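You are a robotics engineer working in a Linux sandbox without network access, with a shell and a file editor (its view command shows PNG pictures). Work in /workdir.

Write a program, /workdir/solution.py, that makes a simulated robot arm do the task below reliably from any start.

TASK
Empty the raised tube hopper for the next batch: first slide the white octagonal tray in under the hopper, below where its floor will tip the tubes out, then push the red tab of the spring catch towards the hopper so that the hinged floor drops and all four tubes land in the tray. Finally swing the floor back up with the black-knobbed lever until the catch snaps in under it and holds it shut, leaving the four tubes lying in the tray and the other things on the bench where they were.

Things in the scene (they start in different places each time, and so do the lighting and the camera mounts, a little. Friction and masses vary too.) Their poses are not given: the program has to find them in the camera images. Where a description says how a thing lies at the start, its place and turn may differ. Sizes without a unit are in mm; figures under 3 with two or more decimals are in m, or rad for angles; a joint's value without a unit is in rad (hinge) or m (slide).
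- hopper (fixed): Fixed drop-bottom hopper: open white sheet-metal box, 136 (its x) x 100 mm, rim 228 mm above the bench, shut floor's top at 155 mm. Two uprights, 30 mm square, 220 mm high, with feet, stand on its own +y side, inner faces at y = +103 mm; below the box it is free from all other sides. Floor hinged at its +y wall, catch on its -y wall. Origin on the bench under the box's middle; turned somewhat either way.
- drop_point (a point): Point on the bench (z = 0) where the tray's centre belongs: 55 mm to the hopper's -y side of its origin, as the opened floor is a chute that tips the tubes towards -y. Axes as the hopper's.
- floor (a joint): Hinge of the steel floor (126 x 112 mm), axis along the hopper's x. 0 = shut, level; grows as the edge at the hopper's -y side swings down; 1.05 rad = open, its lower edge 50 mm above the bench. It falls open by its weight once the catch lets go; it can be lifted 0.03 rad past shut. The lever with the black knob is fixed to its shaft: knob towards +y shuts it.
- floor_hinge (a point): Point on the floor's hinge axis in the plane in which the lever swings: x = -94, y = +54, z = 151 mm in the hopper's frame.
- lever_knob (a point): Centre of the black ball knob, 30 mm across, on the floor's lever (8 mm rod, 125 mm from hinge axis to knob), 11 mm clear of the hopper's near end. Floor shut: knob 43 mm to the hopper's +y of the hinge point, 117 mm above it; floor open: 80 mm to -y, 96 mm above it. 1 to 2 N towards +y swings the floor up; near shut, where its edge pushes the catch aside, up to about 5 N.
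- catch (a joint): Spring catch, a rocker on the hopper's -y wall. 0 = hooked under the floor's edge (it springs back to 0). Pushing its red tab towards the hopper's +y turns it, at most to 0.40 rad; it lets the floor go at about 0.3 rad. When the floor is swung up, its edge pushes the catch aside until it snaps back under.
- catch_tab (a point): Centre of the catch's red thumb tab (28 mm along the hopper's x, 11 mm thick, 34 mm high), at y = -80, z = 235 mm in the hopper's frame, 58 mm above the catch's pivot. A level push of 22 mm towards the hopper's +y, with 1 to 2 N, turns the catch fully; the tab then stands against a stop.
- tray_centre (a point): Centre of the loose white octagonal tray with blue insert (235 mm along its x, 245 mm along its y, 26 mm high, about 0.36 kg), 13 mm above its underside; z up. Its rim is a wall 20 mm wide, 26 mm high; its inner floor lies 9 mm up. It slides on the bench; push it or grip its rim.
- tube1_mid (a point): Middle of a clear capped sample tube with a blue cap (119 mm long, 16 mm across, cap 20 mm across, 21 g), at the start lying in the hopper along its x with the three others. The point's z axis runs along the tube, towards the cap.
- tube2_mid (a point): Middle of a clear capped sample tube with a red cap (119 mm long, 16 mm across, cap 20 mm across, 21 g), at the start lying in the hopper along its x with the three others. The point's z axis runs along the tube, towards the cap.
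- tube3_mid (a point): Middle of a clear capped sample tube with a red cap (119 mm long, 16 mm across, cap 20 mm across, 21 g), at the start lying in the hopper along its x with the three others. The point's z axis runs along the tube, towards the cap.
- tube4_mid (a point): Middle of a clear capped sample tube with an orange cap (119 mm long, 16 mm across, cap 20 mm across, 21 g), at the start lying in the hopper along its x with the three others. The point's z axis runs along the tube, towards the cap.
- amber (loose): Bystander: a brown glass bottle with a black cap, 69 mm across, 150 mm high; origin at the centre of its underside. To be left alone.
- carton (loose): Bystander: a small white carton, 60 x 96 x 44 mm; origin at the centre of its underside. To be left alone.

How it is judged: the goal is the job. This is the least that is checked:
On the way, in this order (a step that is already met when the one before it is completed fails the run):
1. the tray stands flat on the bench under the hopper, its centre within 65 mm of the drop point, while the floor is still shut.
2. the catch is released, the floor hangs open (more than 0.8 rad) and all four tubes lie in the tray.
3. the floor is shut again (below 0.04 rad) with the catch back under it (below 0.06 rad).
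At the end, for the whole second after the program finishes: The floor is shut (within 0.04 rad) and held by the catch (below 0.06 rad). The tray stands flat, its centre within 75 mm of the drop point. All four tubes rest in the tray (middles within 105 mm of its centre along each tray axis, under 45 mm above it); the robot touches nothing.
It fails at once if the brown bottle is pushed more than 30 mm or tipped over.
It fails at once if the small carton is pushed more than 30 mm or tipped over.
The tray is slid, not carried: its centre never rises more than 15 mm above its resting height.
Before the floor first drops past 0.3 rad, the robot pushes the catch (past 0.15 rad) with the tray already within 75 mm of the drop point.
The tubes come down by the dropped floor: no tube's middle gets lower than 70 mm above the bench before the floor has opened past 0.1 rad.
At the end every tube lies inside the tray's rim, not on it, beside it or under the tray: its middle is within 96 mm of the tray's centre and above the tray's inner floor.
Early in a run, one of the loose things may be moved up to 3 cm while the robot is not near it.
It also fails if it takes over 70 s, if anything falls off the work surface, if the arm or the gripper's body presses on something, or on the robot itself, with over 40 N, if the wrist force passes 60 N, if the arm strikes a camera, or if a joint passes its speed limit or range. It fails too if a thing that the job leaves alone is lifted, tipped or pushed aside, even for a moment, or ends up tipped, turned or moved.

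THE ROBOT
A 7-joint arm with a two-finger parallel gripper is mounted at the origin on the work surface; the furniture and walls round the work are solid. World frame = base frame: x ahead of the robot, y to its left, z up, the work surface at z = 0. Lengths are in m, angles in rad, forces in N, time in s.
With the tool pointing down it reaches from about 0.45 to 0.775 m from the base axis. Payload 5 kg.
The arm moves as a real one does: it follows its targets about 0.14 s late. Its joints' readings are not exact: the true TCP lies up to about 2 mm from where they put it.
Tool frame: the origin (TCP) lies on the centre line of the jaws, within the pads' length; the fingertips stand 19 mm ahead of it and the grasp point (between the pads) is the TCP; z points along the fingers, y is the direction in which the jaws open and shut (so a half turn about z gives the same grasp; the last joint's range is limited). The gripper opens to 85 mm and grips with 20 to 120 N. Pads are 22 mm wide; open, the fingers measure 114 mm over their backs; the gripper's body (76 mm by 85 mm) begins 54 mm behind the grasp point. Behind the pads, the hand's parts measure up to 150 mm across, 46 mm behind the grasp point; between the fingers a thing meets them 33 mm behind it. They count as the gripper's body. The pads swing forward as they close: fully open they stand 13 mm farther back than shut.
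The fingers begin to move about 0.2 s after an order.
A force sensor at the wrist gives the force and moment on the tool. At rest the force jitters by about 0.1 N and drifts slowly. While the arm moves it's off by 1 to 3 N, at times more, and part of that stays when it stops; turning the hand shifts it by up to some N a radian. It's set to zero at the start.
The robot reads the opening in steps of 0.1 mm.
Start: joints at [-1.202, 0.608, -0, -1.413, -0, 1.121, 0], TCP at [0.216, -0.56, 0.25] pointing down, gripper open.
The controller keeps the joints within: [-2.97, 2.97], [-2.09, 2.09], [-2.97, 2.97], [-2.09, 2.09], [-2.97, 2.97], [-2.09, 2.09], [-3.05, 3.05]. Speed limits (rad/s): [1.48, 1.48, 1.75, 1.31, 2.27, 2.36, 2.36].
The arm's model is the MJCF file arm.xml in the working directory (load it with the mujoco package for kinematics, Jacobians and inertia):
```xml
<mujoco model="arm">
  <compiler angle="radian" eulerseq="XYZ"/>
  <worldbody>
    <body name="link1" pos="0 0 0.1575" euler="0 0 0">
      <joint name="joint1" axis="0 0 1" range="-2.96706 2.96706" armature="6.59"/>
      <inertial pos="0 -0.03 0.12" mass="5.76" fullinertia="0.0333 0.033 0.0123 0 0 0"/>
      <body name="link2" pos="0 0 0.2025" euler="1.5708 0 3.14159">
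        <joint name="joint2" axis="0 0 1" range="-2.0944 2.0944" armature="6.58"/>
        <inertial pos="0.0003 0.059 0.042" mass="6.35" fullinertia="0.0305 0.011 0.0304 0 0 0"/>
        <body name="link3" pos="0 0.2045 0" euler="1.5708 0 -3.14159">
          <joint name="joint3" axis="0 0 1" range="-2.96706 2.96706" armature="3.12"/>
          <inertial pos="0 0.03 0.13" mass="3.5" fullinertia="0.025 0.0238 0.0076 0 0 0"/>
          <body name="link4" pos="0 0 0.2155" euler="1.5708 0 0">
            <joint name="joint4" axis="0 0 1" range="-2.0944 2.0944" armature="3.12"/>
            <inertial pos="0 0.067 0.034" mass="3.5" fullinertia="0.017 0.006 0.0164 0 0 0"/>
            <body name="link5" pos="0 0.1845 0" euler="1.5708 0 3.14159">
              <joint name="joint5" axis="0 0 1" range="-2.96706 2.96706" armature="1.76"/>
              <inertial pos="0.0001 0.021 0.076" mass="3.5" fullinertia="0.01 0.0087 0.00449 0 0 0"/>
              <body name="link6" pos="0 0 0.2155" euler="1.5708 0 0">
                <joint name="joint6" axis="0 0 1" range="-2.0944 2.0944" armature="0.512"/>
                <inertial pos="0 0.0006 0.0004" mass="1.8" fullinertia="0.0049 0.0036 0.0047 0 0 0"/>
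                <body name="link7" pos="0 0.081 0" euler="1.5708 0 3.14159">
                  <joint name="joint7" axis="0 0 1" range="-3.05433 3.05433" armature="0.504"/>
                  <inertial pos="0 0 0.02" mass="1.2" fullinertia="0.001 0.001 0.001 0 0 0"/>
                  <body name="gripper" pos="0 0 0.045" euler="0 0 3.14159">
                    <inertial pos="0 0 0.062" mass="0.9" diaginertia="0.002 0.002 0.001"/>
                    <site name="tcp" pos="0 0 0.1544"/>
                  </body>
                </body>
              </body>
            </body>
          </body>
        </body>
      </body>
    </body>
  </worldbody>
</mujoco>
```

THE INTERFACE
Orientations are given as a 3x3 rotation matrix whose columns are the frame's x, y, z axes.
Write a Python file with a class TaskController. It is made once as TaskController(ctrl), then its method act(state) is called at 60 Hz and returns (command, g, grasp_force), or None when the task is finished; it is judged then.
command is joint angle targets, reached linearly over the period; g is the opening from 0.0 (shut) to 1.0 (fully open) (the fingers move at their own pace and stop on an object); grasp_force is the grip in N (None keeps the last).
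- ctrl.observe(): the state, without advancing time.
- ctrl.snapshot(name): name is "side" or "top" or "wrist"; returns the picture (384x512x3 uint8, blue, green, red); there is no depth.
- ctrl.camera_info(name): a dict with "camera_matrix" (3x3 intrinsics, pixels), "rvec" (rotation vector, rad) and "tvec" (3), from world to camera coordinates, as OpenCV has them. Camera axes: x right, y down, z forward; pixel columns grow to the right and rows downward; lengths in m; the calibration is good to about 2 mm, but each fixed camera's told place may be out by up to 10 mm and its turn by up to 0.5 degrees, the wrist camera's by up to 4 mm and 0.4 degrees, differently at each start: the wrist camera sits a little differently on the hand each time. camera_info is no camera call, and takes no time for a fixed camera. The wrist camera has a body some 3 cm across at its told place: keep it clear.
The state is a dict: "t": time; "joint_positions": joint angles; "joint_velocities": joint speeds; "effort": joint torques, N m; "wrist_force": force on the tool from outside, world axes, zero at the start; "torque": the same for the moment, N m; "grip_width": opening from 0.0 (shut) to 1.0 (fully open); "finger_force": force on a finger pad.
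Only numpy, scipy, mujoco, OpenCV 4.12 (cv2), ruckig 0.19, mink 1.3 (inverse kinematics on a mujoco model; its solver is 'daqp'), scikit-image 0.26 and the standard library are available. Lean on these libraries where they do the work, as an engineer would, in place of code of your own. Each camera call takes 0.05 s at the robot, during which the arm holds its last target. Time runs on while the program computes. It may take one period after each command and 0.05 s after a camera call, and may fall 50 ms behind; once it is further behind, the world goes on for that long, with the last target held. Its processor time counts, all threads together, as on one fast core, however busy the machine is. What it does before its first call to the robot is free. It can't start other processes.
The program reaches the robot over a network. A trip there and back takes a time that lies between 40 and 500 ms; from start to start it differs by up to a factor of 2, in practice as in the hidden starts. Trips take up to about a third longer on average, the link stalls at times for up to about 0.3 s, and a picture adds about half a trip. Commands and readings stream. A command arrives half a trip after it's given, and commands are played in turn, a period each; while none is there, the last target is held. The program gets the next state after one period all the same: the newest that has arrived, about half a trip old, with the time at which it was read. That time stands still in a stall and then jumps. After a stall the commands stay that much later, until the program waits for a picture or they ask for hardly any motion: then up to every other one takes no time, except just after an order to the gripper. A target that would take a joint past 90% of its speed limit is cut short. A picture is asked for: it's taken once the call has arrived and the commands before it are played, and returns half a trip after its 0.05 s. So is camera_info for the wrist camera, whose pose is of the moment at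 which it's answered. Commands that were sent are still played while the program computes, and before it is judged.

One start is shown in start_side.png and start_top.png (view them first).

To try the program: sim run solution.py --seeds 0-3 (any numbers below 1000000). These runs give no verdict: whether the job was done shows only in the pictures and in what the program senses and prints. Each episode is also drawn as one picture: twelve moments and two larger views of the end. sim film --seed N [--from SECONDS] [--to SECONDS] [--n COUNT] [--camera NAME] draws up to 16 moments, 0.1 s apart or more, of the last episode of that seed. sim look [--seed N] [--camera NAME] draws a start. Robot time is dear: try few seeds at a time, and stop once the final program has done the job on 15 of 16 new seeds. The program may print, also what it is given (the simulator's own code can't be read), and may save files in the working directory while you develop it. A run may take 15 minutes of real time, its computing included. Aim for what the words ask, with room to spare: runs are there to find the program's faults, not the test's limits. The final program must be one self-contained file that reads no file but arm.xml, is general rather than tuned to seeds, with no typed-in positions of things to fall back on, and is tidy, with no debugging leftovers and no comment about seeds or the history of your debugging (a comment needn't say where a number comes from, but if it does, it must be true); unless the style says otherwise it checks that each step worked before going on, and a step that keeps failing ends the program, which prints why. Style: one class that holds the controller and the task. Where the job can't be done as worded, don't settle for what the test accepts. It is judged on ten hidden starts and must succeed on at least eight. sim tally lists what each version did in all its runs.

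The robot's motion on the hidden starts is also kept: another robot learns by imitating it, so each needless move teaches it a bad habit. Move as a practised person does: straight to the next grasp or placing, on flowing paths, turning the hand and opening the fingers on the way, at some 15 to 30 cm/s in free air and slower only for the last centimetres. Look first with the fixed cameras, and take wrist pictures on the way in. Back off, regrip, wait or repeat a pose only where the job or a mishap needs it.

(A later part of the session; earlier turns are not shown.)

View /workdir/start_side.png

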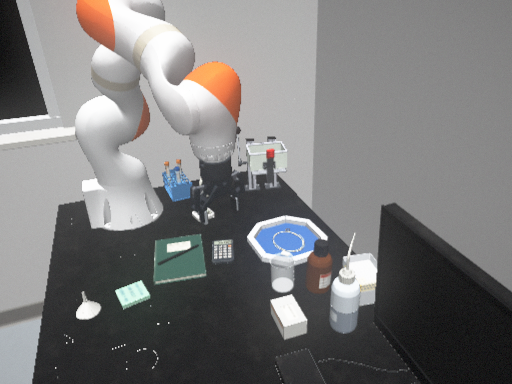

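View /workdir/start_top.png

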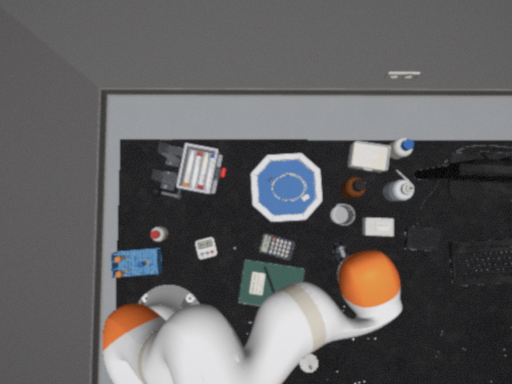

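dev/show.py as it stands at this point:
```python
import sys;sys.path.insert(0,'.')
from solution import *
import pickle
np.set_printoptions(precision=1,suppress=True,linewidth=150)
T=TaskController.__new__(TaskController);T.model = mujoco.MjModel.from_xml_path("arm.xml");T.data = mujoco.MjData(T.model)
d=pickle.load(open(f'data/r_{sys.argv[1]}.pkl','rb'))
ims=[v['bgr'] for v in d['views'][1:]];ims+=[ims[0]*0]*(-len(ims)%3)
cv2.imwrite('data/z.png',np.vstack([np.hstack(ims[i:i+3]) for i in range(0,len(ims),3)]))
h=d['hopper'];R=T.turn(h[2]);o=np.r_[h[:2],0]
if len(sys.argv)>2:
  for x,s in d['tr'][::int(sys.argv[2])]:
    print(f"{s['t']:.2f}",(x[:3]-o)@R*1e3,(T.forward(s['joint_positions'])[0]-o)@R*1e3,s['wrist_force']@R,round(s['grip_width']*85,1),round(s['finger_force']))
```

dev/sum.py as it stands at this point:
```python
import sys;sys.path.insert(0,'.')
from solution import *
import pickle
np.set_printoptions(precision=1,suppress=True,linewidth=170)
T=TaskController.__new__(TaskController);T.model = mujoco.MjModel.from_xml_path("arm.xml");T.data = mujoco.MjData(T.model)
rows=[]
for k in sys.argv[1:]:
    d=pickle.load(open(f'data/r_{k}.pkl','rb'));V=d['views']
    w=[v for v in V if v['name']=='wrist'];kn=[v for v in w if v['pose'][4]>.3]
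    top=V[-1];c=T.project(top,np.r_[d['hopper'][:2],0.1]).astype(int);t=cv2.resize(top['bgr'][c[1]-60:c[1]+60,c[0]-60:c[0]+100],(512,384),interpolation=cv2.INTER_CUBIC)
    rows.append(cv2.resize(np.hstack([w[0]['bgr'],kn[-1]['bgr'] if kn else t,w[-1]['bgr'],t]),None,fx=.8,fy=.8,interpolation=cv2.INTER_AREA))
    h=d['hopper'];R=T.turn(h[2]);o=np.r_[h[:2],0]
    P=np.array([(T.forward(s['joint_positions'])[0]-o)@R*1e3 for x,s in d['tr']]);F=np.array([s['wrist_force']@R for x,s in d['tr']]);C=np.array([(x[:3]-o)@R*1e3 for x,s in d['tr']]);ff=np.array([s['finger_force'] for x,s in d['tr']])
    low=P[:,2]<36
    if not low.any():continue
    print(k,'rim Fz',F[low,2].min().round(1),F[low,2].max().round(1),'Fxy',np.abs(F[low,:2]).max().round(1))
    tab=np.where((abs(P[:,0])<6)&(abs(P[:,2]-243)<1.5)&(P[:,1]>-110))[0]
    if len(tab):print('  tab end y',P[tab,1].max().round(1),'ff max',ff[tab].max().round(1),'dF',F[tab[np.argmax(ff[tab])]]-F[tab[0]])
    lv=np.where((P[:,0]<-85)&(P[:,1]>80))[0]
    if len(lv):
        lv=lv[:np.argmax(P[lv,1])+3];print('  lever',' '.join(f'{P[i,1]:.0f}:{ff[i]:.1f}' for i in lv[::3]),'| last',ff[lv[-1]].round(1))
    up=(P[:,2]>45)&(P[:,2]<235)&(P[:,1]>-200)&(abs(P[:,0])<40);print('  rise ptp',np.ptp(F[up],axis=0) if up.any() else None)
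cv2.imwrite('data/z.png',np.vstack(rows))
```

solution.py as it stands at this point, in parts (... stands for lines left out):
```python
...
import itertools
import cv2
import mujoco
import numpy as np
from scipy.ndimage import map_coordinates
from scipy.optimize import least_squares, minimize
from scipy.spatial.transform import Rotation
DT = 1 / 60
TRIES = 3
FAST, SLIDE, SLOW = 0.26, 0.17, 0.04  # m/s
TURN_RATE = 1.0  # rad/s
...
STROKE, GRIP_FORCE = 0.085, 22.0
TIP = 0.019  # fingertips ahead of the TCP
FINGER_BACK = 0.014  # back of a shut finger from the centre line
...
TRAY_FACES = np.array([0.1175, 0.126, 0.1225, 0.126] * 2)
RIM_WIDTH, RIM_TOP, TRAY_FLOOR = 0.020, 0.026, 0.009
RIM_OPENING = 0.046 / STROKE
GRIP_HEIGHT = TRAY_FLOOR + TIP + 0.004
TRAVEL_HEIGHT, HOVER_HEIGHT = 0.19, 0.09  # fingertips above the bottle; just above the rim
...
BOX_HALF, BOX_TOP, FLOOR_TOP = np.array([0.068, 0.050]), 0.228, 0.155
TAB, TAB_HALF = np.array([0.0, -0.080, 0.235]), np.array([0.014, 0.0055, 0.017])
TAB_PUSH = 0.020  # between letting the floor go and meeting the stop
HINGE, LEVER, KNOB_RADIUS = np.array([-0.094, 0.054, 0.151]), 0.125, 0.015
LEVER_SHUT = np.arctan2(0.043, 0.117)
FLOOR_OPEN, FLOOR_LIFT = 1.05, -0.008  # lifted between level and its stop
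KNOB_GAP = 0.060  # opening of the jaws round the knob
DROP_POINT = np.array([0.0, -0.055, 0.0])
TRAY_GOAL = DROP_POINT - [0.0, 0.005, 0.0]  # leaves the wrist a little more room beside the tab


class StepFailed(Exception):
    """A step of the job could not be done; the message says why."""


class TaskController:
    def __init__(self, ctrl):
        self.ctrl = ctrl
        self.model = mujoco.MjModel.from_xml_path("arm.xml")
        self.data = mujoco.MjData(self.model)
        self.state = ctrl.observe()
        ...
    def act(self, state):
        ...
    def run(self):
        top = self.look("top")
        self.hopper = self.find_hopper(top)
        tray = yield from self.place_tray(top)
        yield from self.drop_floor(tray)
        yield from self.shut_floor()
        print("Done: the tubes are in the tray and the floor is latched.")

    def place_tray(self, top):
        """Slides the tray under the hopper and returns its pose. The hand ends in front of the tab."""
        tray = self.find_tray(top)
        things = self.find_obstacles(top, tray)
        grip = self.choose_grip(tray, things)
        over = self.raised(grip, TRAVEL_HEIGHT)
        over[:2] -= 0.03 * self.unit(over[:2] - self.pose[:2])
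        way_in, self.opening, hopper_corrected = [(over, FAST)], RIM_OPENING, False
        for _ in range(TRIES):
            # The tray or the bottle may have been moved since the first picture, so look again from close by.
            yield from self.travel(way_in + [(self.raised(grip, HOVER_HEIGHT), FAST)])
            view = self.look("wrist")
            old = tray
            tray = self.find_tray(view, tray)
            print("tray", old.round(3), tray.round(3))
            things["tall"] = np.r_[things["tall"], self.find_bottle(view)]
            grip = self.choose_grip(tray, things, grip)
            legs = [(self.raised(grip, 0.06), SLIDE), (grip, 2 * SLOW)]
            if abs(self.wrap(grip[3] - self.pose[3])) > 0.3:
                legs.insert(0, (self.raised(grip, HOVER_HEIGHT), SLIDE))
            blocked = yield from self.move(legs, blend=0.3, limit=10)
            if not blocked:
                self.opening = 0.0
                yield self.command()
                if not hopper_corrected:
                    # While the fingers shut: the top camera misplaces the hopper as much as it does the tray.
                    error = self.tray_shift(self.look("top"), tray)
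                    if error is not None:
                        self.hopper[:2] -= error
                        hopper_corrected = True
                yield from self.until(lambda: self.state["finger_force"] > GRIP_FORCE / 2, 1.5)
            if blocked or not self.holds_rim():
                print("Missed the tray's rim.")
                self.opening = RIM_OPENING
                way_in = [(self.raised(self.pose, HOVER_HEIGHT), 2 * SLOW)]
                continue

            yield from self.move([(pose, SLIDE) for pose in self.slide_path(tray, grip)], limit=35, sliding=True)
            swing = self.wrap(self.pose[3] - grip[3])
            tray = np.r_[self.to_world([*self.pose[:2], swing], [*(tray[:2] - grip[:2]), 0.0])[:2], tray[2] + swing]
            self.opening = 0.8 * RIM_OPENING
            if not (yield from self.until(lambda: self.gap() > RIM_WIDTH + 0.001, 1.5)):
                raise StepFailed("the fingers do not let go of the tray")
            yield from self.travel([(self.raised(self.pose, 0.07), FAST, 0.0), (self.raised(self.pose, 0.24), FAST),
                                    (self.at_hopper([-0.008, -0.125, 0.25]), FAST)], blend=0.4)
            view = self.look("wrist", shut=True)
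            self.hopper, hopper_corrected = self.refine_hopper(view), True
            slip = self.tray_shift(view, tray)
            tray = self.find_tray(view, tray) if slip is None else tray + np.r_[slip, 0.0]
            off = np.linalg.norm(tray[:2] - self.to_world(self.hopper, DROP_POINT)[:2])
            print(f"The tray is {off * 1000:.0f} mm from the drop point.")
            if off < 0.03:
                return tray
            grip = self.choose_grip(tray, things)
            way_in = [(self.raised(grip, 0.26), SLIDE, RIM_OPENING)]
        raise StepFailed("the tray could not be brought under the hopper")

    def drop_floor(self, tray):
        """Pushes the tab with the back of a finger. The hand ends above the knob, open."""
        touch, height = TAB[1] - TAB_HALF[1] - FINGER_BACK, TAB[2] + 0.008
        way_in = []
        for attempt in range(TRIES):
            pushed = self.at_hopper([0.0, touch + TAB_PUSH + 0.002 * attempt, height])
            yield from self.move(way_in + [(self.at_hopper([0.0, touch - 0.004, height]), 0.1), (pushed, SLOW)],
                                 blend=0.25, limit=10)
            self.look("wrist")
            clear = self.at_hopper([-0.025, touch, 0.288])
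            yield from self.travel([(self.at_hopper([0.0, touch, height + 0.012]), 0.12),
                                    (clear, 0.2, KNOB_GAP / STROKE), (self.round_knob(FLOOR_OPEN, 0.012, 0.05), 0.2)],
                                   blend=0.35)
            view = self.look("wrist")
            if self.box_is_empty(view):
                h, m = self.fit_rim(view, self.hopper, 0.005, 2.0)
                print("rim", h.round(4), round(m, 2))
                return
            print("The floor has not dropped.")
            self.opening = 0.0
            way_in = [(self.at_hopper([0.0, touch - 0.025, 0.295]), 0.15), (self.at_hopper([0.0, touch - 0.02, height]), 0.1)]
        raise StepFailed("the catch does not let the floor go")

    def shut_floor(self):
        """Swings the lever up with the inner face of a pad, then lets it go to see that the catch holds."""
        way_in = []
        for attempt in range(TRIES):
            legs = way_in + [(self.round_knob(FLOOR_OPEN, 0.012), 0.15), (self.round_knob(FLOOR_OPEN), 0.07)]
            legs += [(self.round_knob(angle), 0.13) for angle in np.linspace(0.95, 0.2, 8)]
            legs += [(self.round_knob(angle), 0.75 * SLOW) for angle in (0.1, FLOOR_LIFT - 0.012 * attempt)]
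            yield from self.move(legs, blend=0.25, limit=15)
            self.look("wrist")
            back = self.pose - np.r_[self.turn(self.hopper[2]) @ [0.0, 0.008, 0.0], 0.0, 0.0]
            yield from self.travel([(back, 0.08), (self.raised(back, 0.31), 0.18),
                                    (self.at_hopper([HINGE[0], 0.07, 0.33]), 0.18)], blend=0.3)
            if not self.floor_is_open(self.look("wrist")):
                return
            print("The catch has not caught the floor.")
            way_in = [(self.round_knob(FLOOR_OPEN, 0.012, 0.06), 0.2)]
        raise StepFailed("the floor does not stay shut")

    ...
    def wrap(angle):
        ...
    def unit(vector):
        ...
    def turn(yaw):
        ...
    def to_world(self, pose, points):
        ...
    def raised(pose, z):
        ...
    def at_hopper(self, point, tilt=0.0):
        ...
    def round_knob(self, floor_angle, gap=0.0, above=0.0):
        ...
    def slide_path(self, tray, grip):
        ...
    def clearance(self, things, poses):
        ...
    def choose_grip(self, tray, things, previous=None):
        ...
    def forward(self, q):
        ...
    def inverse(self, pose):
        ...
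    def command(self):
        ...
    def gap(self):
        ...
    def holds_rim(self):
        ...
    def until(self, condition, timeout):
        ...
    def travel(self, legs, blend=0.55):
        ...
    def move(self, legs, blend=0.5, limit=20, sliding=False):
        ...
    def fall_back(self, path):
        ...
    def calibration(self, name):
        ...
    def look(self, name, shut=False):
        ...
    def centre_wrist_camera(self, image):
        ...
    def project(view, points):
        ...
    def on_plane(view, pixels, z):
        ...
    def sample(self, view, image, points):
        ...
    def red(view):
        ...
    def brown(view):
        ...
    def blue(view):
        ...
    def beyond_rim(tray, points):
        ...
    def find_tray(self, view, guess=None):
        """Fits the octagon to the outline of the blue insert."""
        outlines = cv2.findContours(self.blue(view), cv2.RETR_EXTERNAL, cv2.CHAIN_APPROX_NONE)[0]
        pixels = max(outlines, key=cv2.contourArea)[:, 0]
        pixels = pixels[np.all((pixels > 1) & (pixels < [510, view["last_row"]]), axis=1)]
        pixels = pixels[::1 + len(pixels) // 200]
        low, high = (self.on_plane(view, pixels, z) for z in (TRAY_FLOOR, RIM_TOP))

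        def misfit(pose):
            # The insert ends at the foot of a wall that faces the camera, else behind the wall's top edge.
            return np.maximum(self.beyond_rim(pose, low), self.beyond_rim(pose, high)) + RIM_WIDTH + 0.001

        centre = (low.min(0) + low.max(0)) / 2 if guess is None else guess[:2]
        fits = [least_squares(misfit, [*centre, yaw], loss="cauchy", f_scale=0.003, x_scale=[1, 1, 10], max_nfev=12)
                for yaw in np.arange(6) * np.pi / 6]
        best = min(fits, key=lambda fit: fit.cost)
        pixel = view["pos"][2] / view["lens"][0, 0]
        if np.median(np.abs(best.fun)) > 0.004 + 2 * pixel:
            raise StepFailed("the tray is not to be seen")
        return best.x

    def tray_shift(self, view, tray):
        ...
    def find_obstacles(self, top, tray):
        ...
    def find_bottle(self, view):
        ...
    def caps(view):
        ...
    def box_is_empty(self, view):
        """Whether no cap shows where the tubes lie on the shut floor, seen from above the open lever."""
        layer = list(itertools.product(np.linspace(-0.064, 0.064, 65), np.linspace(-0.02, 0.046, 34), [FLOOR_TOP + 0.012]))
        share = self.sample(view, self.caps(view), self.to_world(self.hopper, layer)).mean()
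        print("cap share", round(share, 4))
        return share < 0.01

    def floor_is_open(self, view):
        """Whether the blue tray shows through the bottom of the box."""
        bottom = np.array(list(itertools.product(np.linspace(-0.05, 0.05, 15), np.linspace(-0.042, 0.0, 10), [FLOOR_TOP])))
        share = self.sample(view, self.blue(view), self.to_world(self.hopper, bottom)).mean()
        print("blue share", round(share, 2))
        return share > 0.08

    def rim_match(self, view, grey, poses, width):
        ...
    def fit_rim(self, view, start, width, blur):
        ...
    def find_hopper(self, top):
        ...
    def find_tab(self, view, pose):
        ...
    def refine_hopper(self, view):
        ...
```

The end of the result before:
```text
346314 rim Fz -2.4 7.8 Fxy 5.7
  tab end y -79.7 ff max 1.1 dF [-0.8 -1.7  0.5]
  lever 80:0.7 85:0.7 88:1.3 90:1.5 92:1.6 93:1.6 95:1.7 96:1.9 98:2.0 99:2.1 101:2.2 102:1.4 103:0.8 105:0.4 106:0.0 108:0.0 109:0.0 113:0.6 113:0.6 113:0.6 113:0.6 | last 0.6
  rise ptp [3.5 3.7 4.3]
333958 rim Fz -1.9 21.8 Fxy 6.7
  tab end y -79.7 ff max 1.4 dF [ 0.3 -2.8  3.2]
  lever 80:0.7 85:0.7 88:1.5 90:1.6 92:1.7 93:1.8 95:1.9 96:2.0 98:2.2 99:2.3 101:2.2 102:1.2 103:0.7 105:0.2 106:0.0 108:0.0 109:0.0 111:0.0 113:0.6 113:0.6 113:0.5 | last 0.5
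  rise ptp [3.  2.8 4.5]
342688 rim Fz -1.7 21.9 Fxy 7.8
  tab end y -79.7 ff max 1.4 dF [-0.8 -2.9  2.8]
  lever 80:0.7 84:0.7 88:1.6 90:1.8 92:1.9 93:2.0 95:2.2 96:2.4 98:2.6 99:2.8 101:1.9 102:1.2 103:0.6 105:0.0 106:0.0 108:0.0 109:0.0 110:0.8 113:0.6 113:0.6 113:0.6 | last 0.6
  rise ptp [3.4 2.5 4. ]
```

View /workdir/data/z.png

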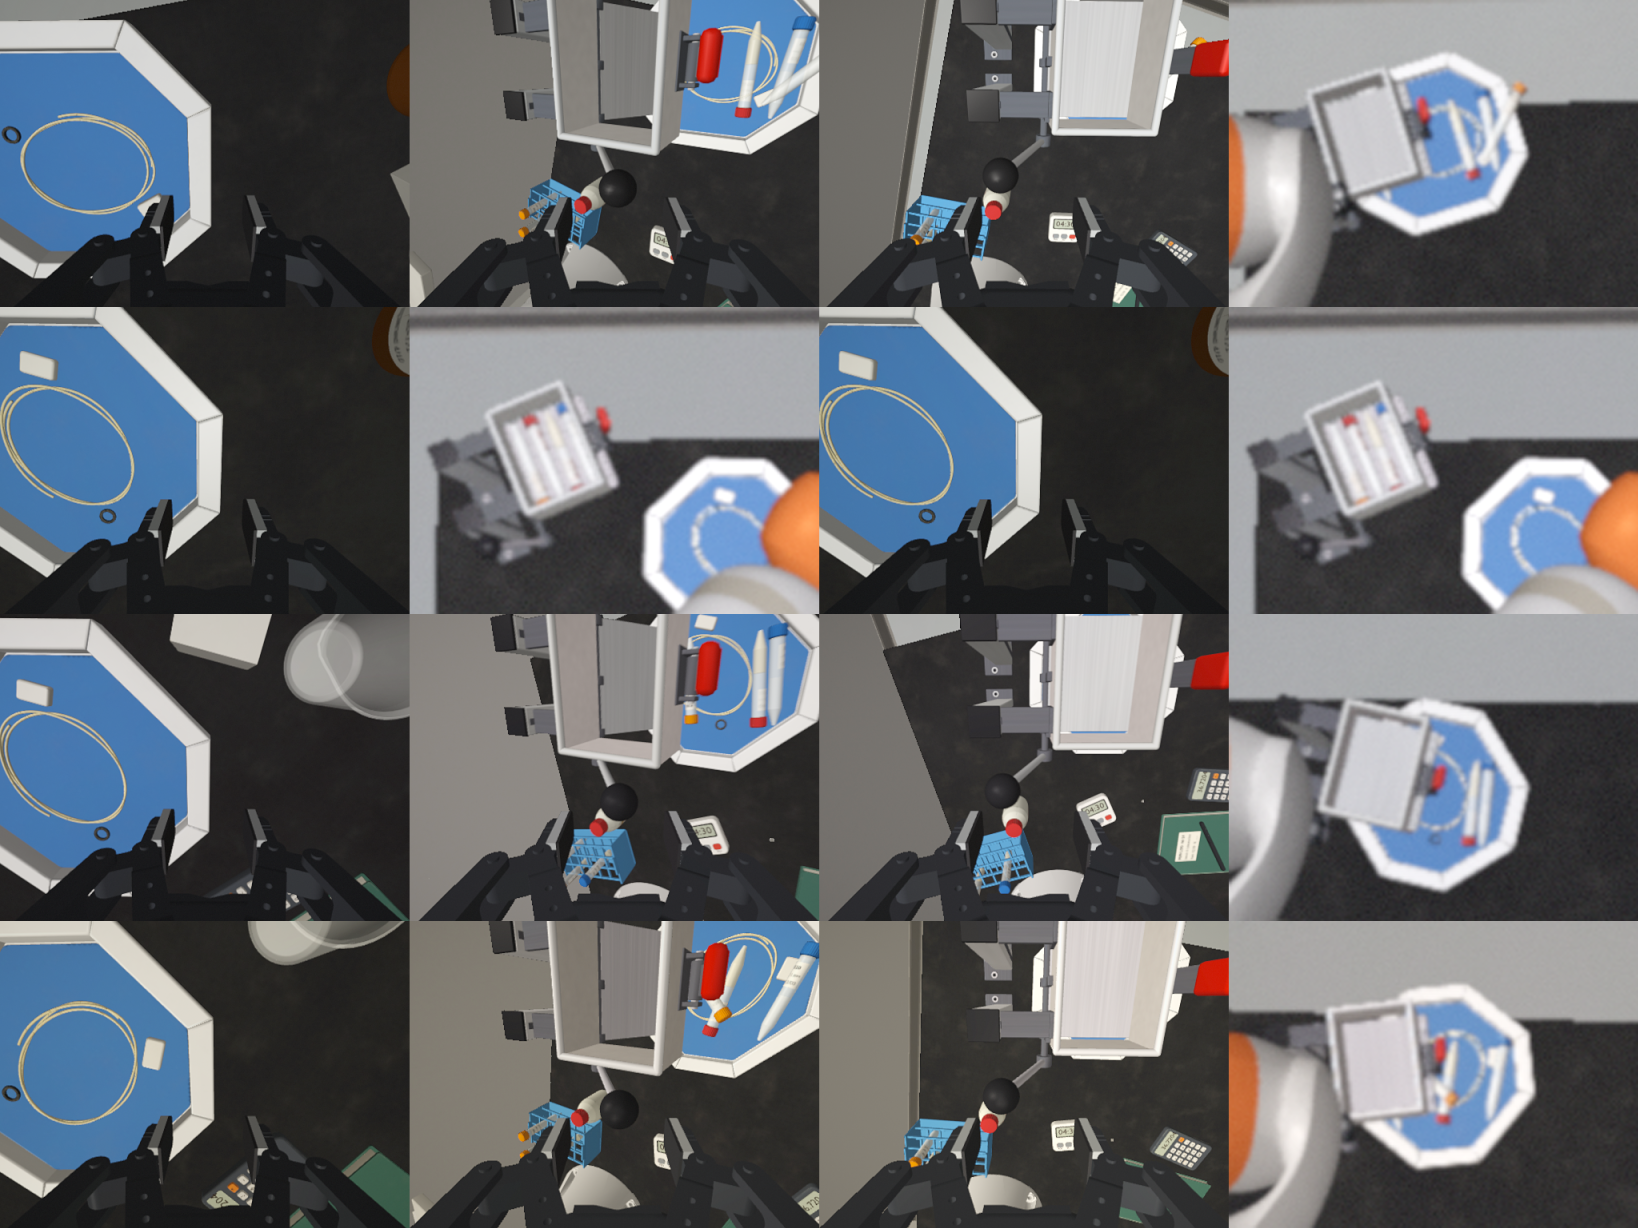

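```bash
cd /workdir; python dev/show.py 346314 6 | awk '$1>8.5&&$1<11.5'; sim film --seed 2 --from 9.3 --to 10.8 --n 16 --camera wrist;  sim film --seed 2 --from 9.3 --to 10.8 --n 16 --camera side
```

```text
8.51 [ -0.  -92.5 243. ] [  -0.7 -104.7  243.9] [-0.3  1.   0.4] -0.0 1
8.62 [ -0.  -88.5 243. ] [ -0.1 -99.3 243.3] [-0.5  0.8  0.5] -0.0 1
8.72 [ -0.  -84.5 243. ] [ -0.  -95.  243.1] [0.2 1.2 0.3] -0.0 1
8.82 [ -0.  -80.9 243. ] [  0.1 -91.  243.1] [0.3 0.8 0.8] -0.0 1
8.92 [  0.  -79.5 243. ] [  0.  -87.  243.1] [0.  0.8 1. ] -0.0 1
9.23 [  0.  -79.6 243. ] [  0.  -79.9 243.1] [0.1 0.2 0.7] -0.0 1
9.34 [ -0.  -81.5 244.2] [  0.  -79.7 243.1] [0.  0.2 0.4] -0.0 1
9.44 [ -0.1 -88.3 248.4] [ -0.  -79.7 243.1] [-0.   0.2  0.1] -0.0 1
9.53 [ -2.7 -96.1 256.5] [ -0.  -80.5 243.5] [-0.2  0.8 -1.6] -0.0 1
9.63 [-11.  -99.2 269.3] [ -0.1 -84.4 245.9] [ 0.1  1.2 -1.9] -0.0 1
9.73 [-23.  -97.6 282. ] [ -1.2 -91.2 251.5] [ 1.1  0.4 -2.2] -0.0 1
9.84 [-35.8 -90.8 287.2] [ -6.9 -96.9 262.3] [ 1.3  0.7 -1.6] -0.0 0
9.93 [-48.9 -80.9 287.5] [-15.6 -97.9 273.7] [0.1 1.6 0.4] 0.0 0
10.03 [-62.1 -70.7 287.2] [-27.4 -94.5 282.8] [0.2 3.9 2.3] 12.0 0
10.14 [-75.2 -60.4 286.9] [-41.5 -86.2 286.1] [0.1 2.5 0.5] 28.1 0
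10.23 [-86.9 -51.3 286.6] [-53.7 -77.5 286.4] [-1.2  1.4  1.1] 41.8 0
10.33 [-93.  -46.6 286.4] [-66.9 -67.4 286.2] [0.4 1.4 0.1] 56.5 0
10.43 [-94.  -45.8 286.4] [-79.4 -57.7 286. ] [-1.2  1.8  0.9] 60.0 0
10.77 [-94.  -45.3 285.5] [-93.8 -46.1 286.4] [0.2 1.7 0.4] 60.0 0
10.87 [-94.  -40.7 277.6] [-93.9 -45.9 286.4] [0.1 1.7 0.4] 60.0 0
10.97 [-94.  -33.3 264.8] [-93.9 -45.6 286. ] [0.2 1.7 1.3] 60.0 0
11.07 [-94.  -25.8 252.1] [-93.9 -43.4 282. ] [-0.6  1.1  2.6] 60.0 0
11.18 [-94.  -18.8 245.5] [-93.9 -37.3 271.5] [-0.1  2.   1. ] 60.0 0
11.27 [-94.  -12.5 248.2] [-93.9 -30.8 260.4] [0.1 2.2 0.1] 60.0 0
11.37 [-94.   -4.3 254.6] [-94.  -23.5 250.5] [-0.5  1.4 -1.4] 60.0 0
11.47 [-94.    6.  262.4] [-94.  -16.9 247.8] [ 0.2  1.2 -0.9] 60.0 0
picture: /workdir/pics/part_4_2.png
picture: /workdir/pics/part_5_2.png
```

```bash
cd /workdir; sim film --seed 2 --from 8.9 --to 10.4 --n 16 --camera wrist
```

View /workdir/pics/part_6_2.png

```text
picture: /workdir/pics/part_6_2.png
```

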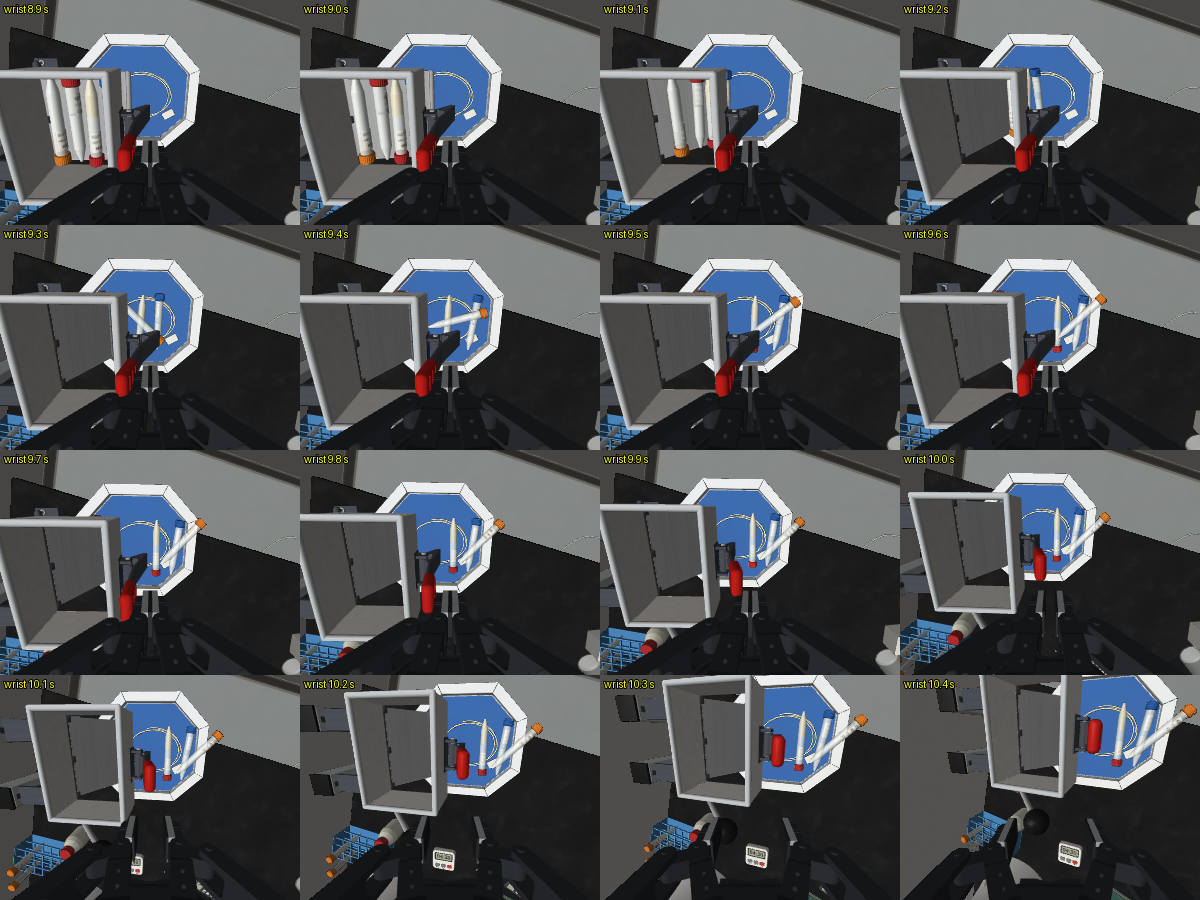

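```bash
cd /workdir; cat > dev/drop.py <<'E'
import mujoco,numpy as np,sys
from multiprocessing import Pool
FA=np.array([.1175,.126,.1225,.126]*2)
def run(a):
    ty,yaw,seed=a;r=np.random.default_rng(seed)
    mu=r.uniform(.25,.9);roll=r.choice([1e-4,3e-4,1e-3]);tc=r.uniform(.004,.012);dr=r.uniform(.6,1)
    walls=''.join(f'<geom type="box" size=".01 .06 .013" pos="{(d-.01)*np.cos(k*np.pi/4)} {(d-.01)*np.sin(k*np.pi/4)} .013" euler="0 0 {k*np.pi/4}"/>' for k,d in enumerate(FA))
    tubes=''
    for i,y in enumerate((-.033,-.011,.011,.033)):
        s=1 if i%2==0 else -1
        tubes+=f'<body pos="{r.uniform(-.003,.003)} {y+r.uniform(-.001,.001)} .1655" euler="0 {s*np.pi/2} 0"><freejoint/><geom type="{"capsule" if seed%2 else "cylinder"}" size=".008 {.046 if seed%2 else .053}" pos="0 0 -.0055" mass=".018" condim="6"/><geom type="cylinder" size=".01 .006" pos="0 0 .0535" mass=".003" condim="6"/></body>'
    m=mujoco.MjModel.from_xml_string(f'''<mujoco><compiler angle="radian"/><option timestep=".002" cone="elliptic" integrator="implicitfast"/><default><geom friction="{mu} .002 {roll}" solref="{tc} {dr}"/></default><worldbody><geom type="plane" size="1 1 1"/>
<body pos="{r.uniform(-.004,.004)} {ty} 0" euler="0 0 {yaw}">{walls}<geom type="cylinder" size=".115 .0045" pos="0 0 .0045"/></body>
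<geom type="box" size=".068 .001 .035" pos="0 -.049 .193"/><geom type="box" size=".068 .001 .035" pos="0 .049 .193"/><geom type="box" size=".001 .05 .035" pos=".067 0 .193"/><geom type="box" size=".001 .05 .035" pos="-.067 0 .193"/>
<body pos="0 .054 .151"><joint axis="1 0 0" range="-.03 1.05" damping="{r.uniform(.001,.008)}" armature="{r.uniform(1e-4,5e-4)}"/><geom type="box" size=".063 .056 .002" pos="0 -.056 .002" mass=".15"/></body>{tubes}</worldbody></mujoco>''')
    d=mujoco.MjData(m)
    for i in range(150):
        d.qpos[0]=max(0,i-75)/75*.05;d.qvel[0]=0;mujoco.mj_step(m,d)
    mujoco.mj_step(m,d,1100)
    P=d.xpos[3:]-[0,ty,0];ax=d.xmat[3:].reshape(-1,3,3)[:,:,2];A=yaw+np.arange(8)*np.pi/4
    ends=np.r_[P+.055*ax,P-.055*ax];on=((ends[:,:2]@[np.cos(A),np.sin(A)]-FA+.02).max()>.004)
    bad=np.hypot(P[:,0],P[:,1])>.094
    return bad.any(),on,(bad&(P[:,1]>0)).any(),*(P[:,1]+ty)
if __name__=='__main__':
  with Pool(4) as p:
    for ty in(-.045,-.06,-.07,-.08,-.09,-.1):
        for yaw in(0,np.pi/8,np.pi/4,np.pi/2):
            R=np.array(p.map(run,[(ty,yaw,s) for s in range(200)]),float);print(ty,round(yaw,2),'out/onrim/back',R[:,:3].mean(0).round(3),'y med',(np.median(R[:,3:],0)*1e3).round(),'max y 95',(np.percentile(R[:,3:].max(1),95)*1e3).round(),flush=True)
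E
time python dev/drop.py
```

```text
-0.045 0 out/onrim/back [0.03 0.05 0.  ] y med [-88.  -2. -69. -38.] max y 95 38.0
-0.045 0.39 out/onrim/back [0.025 0.04  0.   ] y med [-86.  -0. -67. -38.] max y 95 34.0
-0.045 0.79 out/onrim/back [0.02  0.045 0.   ] y med [-85.  -2. -67. -41.] max y 95 30.0
-0.045 1.57 out/onrim/back [0.03 0.05 0.  ] y med [-87.  -2. -68. -39.] max y 95 38.0
-0.06 0 out/onrim/back [0.005 0.025 0.   ] y med [-88.  -2. -69. -38.] max y 95 24.0
-0.06 0.39 out/onrim/back [0.005 0.02  0.   ] y med [-88.  -1. -69. -38.] max y 95 20.0
-0.06 0.79 out/onrim/back [0.005 0.035 0.   ] y med [-88.  -3. -72. -38.] max y 95 15.0
-0.06 1.57 out/onrim/back [0.005 0.035 0.   ] y med [-88.  -2. -69. -37.] max y 95 23.0
-0.07 0 out/onrim/back [0.005 0.015 0.   ] y med [-89.  -3. -72. -40.] max y 95 13.0
-0.07 0.39 out/onrim/back [0.    0.015 0.   ] y med [-90.  -3. -72. -41.] max y 95 10.0
-0.07 0.79 out/onrim/back [0.    0.025 0.   ] y med [-90.  -5. -73. -42.] max y 95 5.0
-0.07 1.57 out/onrim/back [0.005 0.02  0.   ] y med [-87.  -3. -72. -40.] max y 95 13.0
-0.08 0 out/onrim/back [0.005 0.005 0.005] y med [-90.  -4. -73. -44.] max y 95 4.0
-0.08 0.39 out/onrim/back [0.   0.02 0.  ] y med [-89.  -5. -75. -44.] max y 95 1.0
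-0.08 0.79 out/onrim/back [0.    0.025 0.   ] y med [-90. -11. -82. -47.] max y 95 -5.0
-0.08 1.57 out/onrim/back [0.005 0.005 0.005] y med [-90.  -4. -75. -44.] max y 95 4.0
-0.09 0 out/onrim/back [0.005 0.015 0.005] y med [-92. -11. -75. -44.] max y 95 -6.0
-0.09 0.39 out/onrim/back [0.    0.015 0.   ] y med [ -96.  -14. -100.  -45.] max y 95 -10.0
-0.09 0.79 out/onrim/back [0.06  0.13  0.005] y med [ -94.  -24. -127. -109.] max y 95 -15.0
-0.09 1.57 out/onrim/back [0.005 0.015 0.005] y med [-93. -11. -75. -44.] max y 95 -6.0
-0.1 0 out/onrim/back [0.09 0.15 0.06] y med [ -93.  -24. -119.  -98.] max y 95 -5.0
-0.1 0.39 out/onrim/back [0.22  0.33  0.215] y med [ -79.  -26.  -74. -114.] max y 95 94.0
-0.1 0.79 out/onrim/back [0.07  0.335 0.035] y med [ -58.  -28. -117. -146.] max y 95 -13.0
-0.1 1.57 out/onrim/back [0.085 0.185 0.05 ] y med [ -91.  -24. -118. -104.] max y 95 -7.0

real	2m13.529s
user	8m22.113s
sys	0m0.320s
```

```bash
cd /workdir; python - <<'E'
s=open('solution.py').read()
def rep(a,b,new):
    global s
    i=s.index(a);j=s.index(b,i);s=s[:i]+new+s[j:]
rep('TRAY_GOAL =','\n\n\nclass Step','TRAY_GOAL = DROP_POINT - [0.0, 0.018, 0.0]  # a longer run-out, so that fast tubes stay inside the far rim\nDROP_VIEW = np.array([-0.02, -0.110, 0.285])  # from here the wrist camera sees into both box and tray')
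rep('        tray = yield from self.place_tray','        yield from self.shut_floor','''        tray, before = yield from self.place_tray(top)
        after = yield from self.drop_floor()
        yield from self.gather_tubes(tray, before, after)
''')
s=s.replace('"""Slides the tray under the hopper and returns its pose. The hand ends in front of the tab."""','"""Slides the tray under the hopper; returns its pose and the view from in front of the tab."""')
rep('            off = np.linalg.norm(tray','            grip = self.choose_grip(tray, things)\n            way_in = [(self.raised(grip, 0.26)','''            print("goal err", ((tray[:2] - self.to_world(self.hopper, TRAY_GOAL)[:2]) @ self.turn(self.hopper[2])[:2, :2] * 1000).round())
            if np.linalg.norm(tray[:2] - self.to_world(self.hopper, TRAY_GOAL)[:2]) < 0.02:
                return tray, view
            print("The tray is not in its place.")
''')
rep('    def drop_floor','    def shut_floor','''    def drop_floor(self):
        """Pushes the tab with the back of a finger; returns the view of the emptied box."""
        touch, height = TAB[1] - TAB_HALF[1] - FINGER_BACK, TAB[2] + 0.008
        way_in = []
        for attempt in range(TRIES):
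            pushed = self.at_hopper([0.0, touch + TAB_PUSH + 0.002 * attempt, height])
            yield from self.move(way_in + [(self.at_hopper([0.0, touch - 0.004, height]), 0.1), (pushed, SLOW)],
                                 blend=0.25, limit=10)
            yield from self.travel([(self.at_hopper([0.0, touch, height + 0.008]), 0.1),
                                    (self.at_hopper(DROP_VIEW), 0.13)], blend=0.3)
            view = self.look("wrist")
            if self.box_is_empty(view):
                return view
            print("The floor has not dropped.")
            way_in = [(self.at_hopper([0.0, touch - 0.015, height]), 0.1)]
        raise StepFailed("the catch does not let the floor go")

    def gather_tubes(self, tray, before, view):
        """Sweeps any tube that has come to rest across the rim into the tray."""
        for attempt in range(TRIES + 1):
            stray = self.find_stray(tray, before, view)
            if stray is None:
                return
            print("A tube sticks out of the tray.")
            outward = self.unit(stray - tray[:2])
            yaw = np.arctan2(outward[0], -outward[1])
            if attempt == TRIES or abs(self.wrap(yaw - self.hopper[2])) > 1.0:
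                raise StepFailed("a tube is not inside the tray's rim and cannot be swept in")
            height = RIM_TOP + TIP + 0.004
            start = np.r_[stray + 0.03 * outward, height, yaw, 0.0]
            end = np.r_[tray[:2] + 0.10 * outward, height, yaw, 0.0]
            yield from self.travel([(self.raised(start, DROP_VIEW[2]), FAST), (self.raised(start, 0.08), FAST)])
            yield from self.move([(start, 2 * SLOW), (end, 2 * SLOW)], blend=0.25, limit=10)
            yield from self.travel([(self.raised(self.pose, DROP_VIEW[2]), FAST), (self.at_hopper(DROP_VIEW), FAST)])
            view = self.look("wrist")

''')
rep('''        way_in = []
        for attempt in range(TRIES):
            legs = way_in + [(self.round_knob''','''            legs += [(self.round_knob(angle), 0.13)''','''        self.opening = KNOB_GAP / STROKE
        for attempt in range(TRIES):
            legs = [(self.round_knob(FLOOR_OPEN, 0.012, 0.05), 0.18), (self.round_knob(FLOOR_OPEN, 0.012), 0.15),
                    (self.round_knob(FLOOR_OPEN), 0.07)]
''')
rep('''            yield from self.move(legs, blend=0.25, limit=15)''','''            if not self.floor_is_open''','''            yield from self.move(legs, blend=0.25, limit=15)
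            back = self.pose - np.r_[self.turn(self.hopper[2]) @ [0.0, 0.012, 0.0], 0.0, 0.0]
            yield from self.travel([(back, 0.1), (self.raised(back, 0.325), 0.18)], blend=0.3)
''')
s=s.replace('            way_in = [(self.round_knob(FLOOR_OPEN, 0.012, 0.06), 0.2)]\n','')
s=s.replace("for angle in (0.1, FLOOR_LIFT","for angle in (0.12, FLOOR_LIFT").replace("(self.round_knob(angle), 0.75 * SLOW)","(self.round_knob(angle), SLOW)")
rep('        pixels = max(outlines','        pixels = pixels[::1','''        outlines = [outline[:, 0] for outline in outlines if cv2.contourArea(outline) > 300]
        if guess is None:
            outlines = sorted(outlines, key=cv2.contourArea)[-1:]
        else:
            outlines = [outline for outline in outlines
                        if np.linalg.norm(self.on_plane(view, outline.mean(0), TRAY_FLOOR) - guess[:2]) < 0.13]
        if not outlines:
            raise StepFailed("the tray is not to be seen")
        # Only the outline's convex parts, away from the picture's edge and the fingers, belong to the rim.
        pixels = np.concatenate(outlines)
        hull = cv2.polylines(np.zeros_like(view["hsv"][..., 0]), [cv2.convexHull(pixels)], True, 1, 3)
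        inside = np.all((pixels > 1) & (pixels < [hull.shape[1] - 2, view["last_row"]]), axis=1)
        pixels = pixels[inside & (hull[pixels[:, 1], pixels[:, 0]] > 0)]
''')
s=s.replace('seen from above the open lever."""','seen from the tab\'s side."""').replace('np.linspace(-0.02, 0.046, 34)','np.linspace(-0.02, 0.046, 34)')
s=s.replace('''    def floor_is_open(self, view):''','''    def find_stray(self, tray, before, after):
        """The outer end of a tube that has appeared beyond the rim, clear of the hopper; None if there is none."""
        steps = np.arange(-0.22, 0.22, 0.002)
        grid = np.dstack([*np.meshgrid(steps, steps[steps < 0.0]), np.full((np.sum(steps < 0.0), len(steps)), RIM_TOP)])
        places = self.to_world([*tray[:2], self.hopper[2]], grid)
        beyond = self.beyond_rim(tray, places[..., :2])
        visible = self.project(after, places)[..., 1] < after["last_row"]
        on_rim = visible & (beyond > -0.016) & (beyond < -0.004)
        found = []
        for view in (before, after):
            white = view["bgr"].min(2)
            level = 0.82 * np.median(self.sample(view, white, places[on_rim]))
            found.append(self.sample(view, (white > level) | self.caps(view) | self.blue(view), places) > 0.5)
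        known = cv2.dilate(found[0].astype(np.uint8), np.ones((5, 5))) > 0
        new = found[1] & ~known & visible & (beyond > 0.004) & (beyond < 0.08)
        new = cv2.morphologyEx(new.astype(np.uint8), cv2.MORPH_OPEN, np.ones((4, 4))) > 0
        self.dbg = (found, new)
        return places[new][np.argmax(beyond[new]), :2] if new.any() else None

    def floor_is_open(self, view):''')
open('solution.py','w').write(s)
s=open('dev/sum.py').read()
s=s.replace("kn=[v for v in w if v['pose'][4]>.3]","kn=[v for v in w if abs(v['pose'][2]-.285)<.002]")
open('dev/sum.py','w').write(s)
E
cat > dev/t5.py <<'E'
import sys;sys.path.insert(0,'.')
from solution import *
import pickle,glob
T=TaskController.__new__(TaskController)
for f in glob.glob('data/r_*.pkl'):
    V=pickle.load(open(f,'rb'))['views'];t=T.find_tray(V[0]);print(t.round(4),T.find_tray(V[1],t).round(4))
E
python dev/t5.py
cat solution.py dev/hook.py > dev/dbg.py; sim run dev/dbg.py --seeds 2,3,10,32 | tee data/out.txt; python dev/sum.py $(awk '$1=="log"{print $2}' data/out.txt)
```

View /workdir/data/z.png

```text
[ 0.4576 -0.3954  2.8619] [ 0.4681 -0.4074  2.8862]
[ 0.4497 -0.2074  2.0108] [ 0.4568 -0.215   0.4157]
[ 0.4593 -0.2392  2.3372] [ 0.4769 -0.2404  0.7641]
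[ 0.4739 -0.3939  1.4269] [ 0.4812 -0.3911  2.9885]
[ 0.5149 -0.2607 -0.1517] [ 0.5178 -0.2561 -0.1429]
seed 2: ran (15.47 s, 0.2 s of it while the program computed)
  peaks (forces smoothed over 0.04 s; joint_speed as a share of its limit): {'wrist_N': 5.5, 'joint_speed': 0.36}
  printed:
    tray [ 0.515 -0.261 -0.152] [ 0.518 -0.256 -0.143]
    topmatch [0.73 0.74 0.74 0.43 0.   0.   0.   0.02] [0.01  0.004 0.   ]
    hopper [ 0.5639 -0.032   0.2795] [ 0.5587 -0.0259  0.2927] [ 0.5605 -0.0321  0.2927] 0.58
    topmatch [1.   0.65 0.   0.01 0.91 0.73 0.99 0.99] [-0.002  0.002  0.   ]
    goal err [1. 2.]
    cap share 0.0
    blue share 0.0
    Done: the tubes are in the tray and the floor is latched.
    log 346314
seed 3: ran (15.47 s, 0.37 s of it while the program computed)
  peaks (forces smoothed over 0.04 s; joint_speed as a share of its limit): {'wrist_N': 7.22, 'joint_speed': 0.4}
  printed:
    tray [ 0.459 -0.239  2.337] [ 0.477 -0.24   0.764]
    topmatch [0.69 0.71 0.16 0.   0.   0.   0.02 0.47] [ 0.002 -0.01   0.   ]
    hopper [ 0.5869 -0.0158  0.3919] [ 0.583  -0.0131  0.4006] [ 0.5851 -0.0181  0.4006] 0.54
    topmatch [0.54 0.   0.   0.46 0.89 1.   0.93 1.  ] [-0.004  0.004  0.   ]
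    goal err [-0.  7.]
    cap share 0.0
    blue share 0.0
    Done: the tubes are in the tray and the floor is latched.
    log 361099
seed 10: ran (15.57 s, 0.22 s of it while the program computed)
  peaks (forces smoothed over 0.04 s; joint_speed as a share of its limit): {'wrist_N': 6.46, 'joint_speed': 0.36}
  printed:
    tray [ 0.457 -0.226  0.945] [ 0.454 -0.232  0.889]
    topmatch [0.74 0.67 0.05 0.   0.   0.   0.19 0.68] [-2.08166817e-17  4.00000000e-03  0.00000000e+00]
    hopper [ 0.5519 -0.0146  0.3454] [ 0.5461 -0.0099  0.3511] [ 0.5476 -0.0142  0.3511] 0.56
    topmatch [0.74 0.   0.09 0.67 0.99 0.98 1.   0.89] [-0.002  0.004  0.   ]
    goal err [3. 3.]
    cap share 0.0
    blue share 0.0
    Done: the tubes are in the tray and the floor is latched.
    log 348136
seed 32: ran (15.56 s, 0.28 s of it while the program computed)
  peaks (forces smoothed over 0.04 s; joint_speed as a share of its limit): {'wrist_N': 5.98, 'joint_speed': 0.36}
  printed:
    tray [ 0.461 -0.38   1.545] [ 0.462 -0.398 -0.032]
    topmatch [0.69 0.7  0.62 0.75 0.21 0.   0.03 0.28] [-2.08166817e-17  1.40000000e-02  0.00000000e+00]
    hopper [ 0.5835 -0.0278  0.3058] [ 0.5775 -0.0262  0.3167] [ 0.5791 -0.0311  0.3167] 0.53
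    topmatch [0.58 0.   0.   0.44 0.89 1.   0.93 1.  ] [-0.004  0.004  0.   ]
    goal err [2. 7.]
    cap share 0.0
    blue share 0.0
    Done: the tubes are in the tray and the floor is latched.
    log 352810
seed 2 drawn, picture: /workdir/pics/film_18_2.png
seed 3 drawn, picture: /workdir/pics/film_18_3.png
seed 10 drawn, picture: /workdir/pics/film_18_10.png
seed 32 drawn, picture: /workdir/pics/film_18_32.png
4 run
346314 rim Fz -1.8 8.1 Fxy 8.3
  tab end y -80.0 ff max 1.4 dF [-0.7 -2.2  3.1]
  lever 81:0.7 85:0.7 89:1.5 91:1.6 93:1.7 95:1.9 97:2.0 100:2.1 102:1.6 104:0.8 106:0.2 107:0.0 109:0.0 111:0.0 112:0.5 112:0.6 113:0.6 113:0.5 | last 0.5
  rise ptp [3.9 4.4 5.7]
361099 rim Fz -2.3 8.2 Fxy 5.1
  tab end y -80.0 ff max 1.5 dF [-0.8 -2.3  3.4]
  lever 81:0.7 85:1.6 89:1.7 91:1.9 93:2.0 95:2.2 97:2.4 99:2.6 101:1.4 103:0.6 105:0.0 107:0.0 109:0.0 111:0.8 112:0.6 112:0.6 113:0.6 113:0.5 | last 0.5
  rise ptp [2.1 3.8 6.6]
348136 rim Fz -2.0 17.1 Fxy 5.5
  tab end y -80.0 ff max 1.4 dF [ 0.1 -2.9  3. ]
  lever 81:0.7 85:0.9 88:1.6 91:1.7 93:1.9 95:2.0 97:2.2 99:2.3 101:1.9 103:0.9 105:0.2 107:0.0 109:0.0 111:0.0 112:0.6 112:0.6 113:0.6 113:0.5 | last 0.5
  rise ptp [2.4 3.  5.4]
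352810 rim Fz -1.8 19.1 Fxy 4.2
  tab end y -80.0 ff max 1.4 dF [ 0.2 -2.2  3.9]
  lever 81:0.7 85:1.7 89:1.6 91:1.8 93:2.0 95:2.1 97:2.3 99:2.5 101:1.4 103:0.6 105:0.0 107:0.0 109:0.0 110:0.0 112:0.6 112:0.6 113:0.6 113:0.6 | last 0.5
  rise ptp [2.4 5.  5.1]
```

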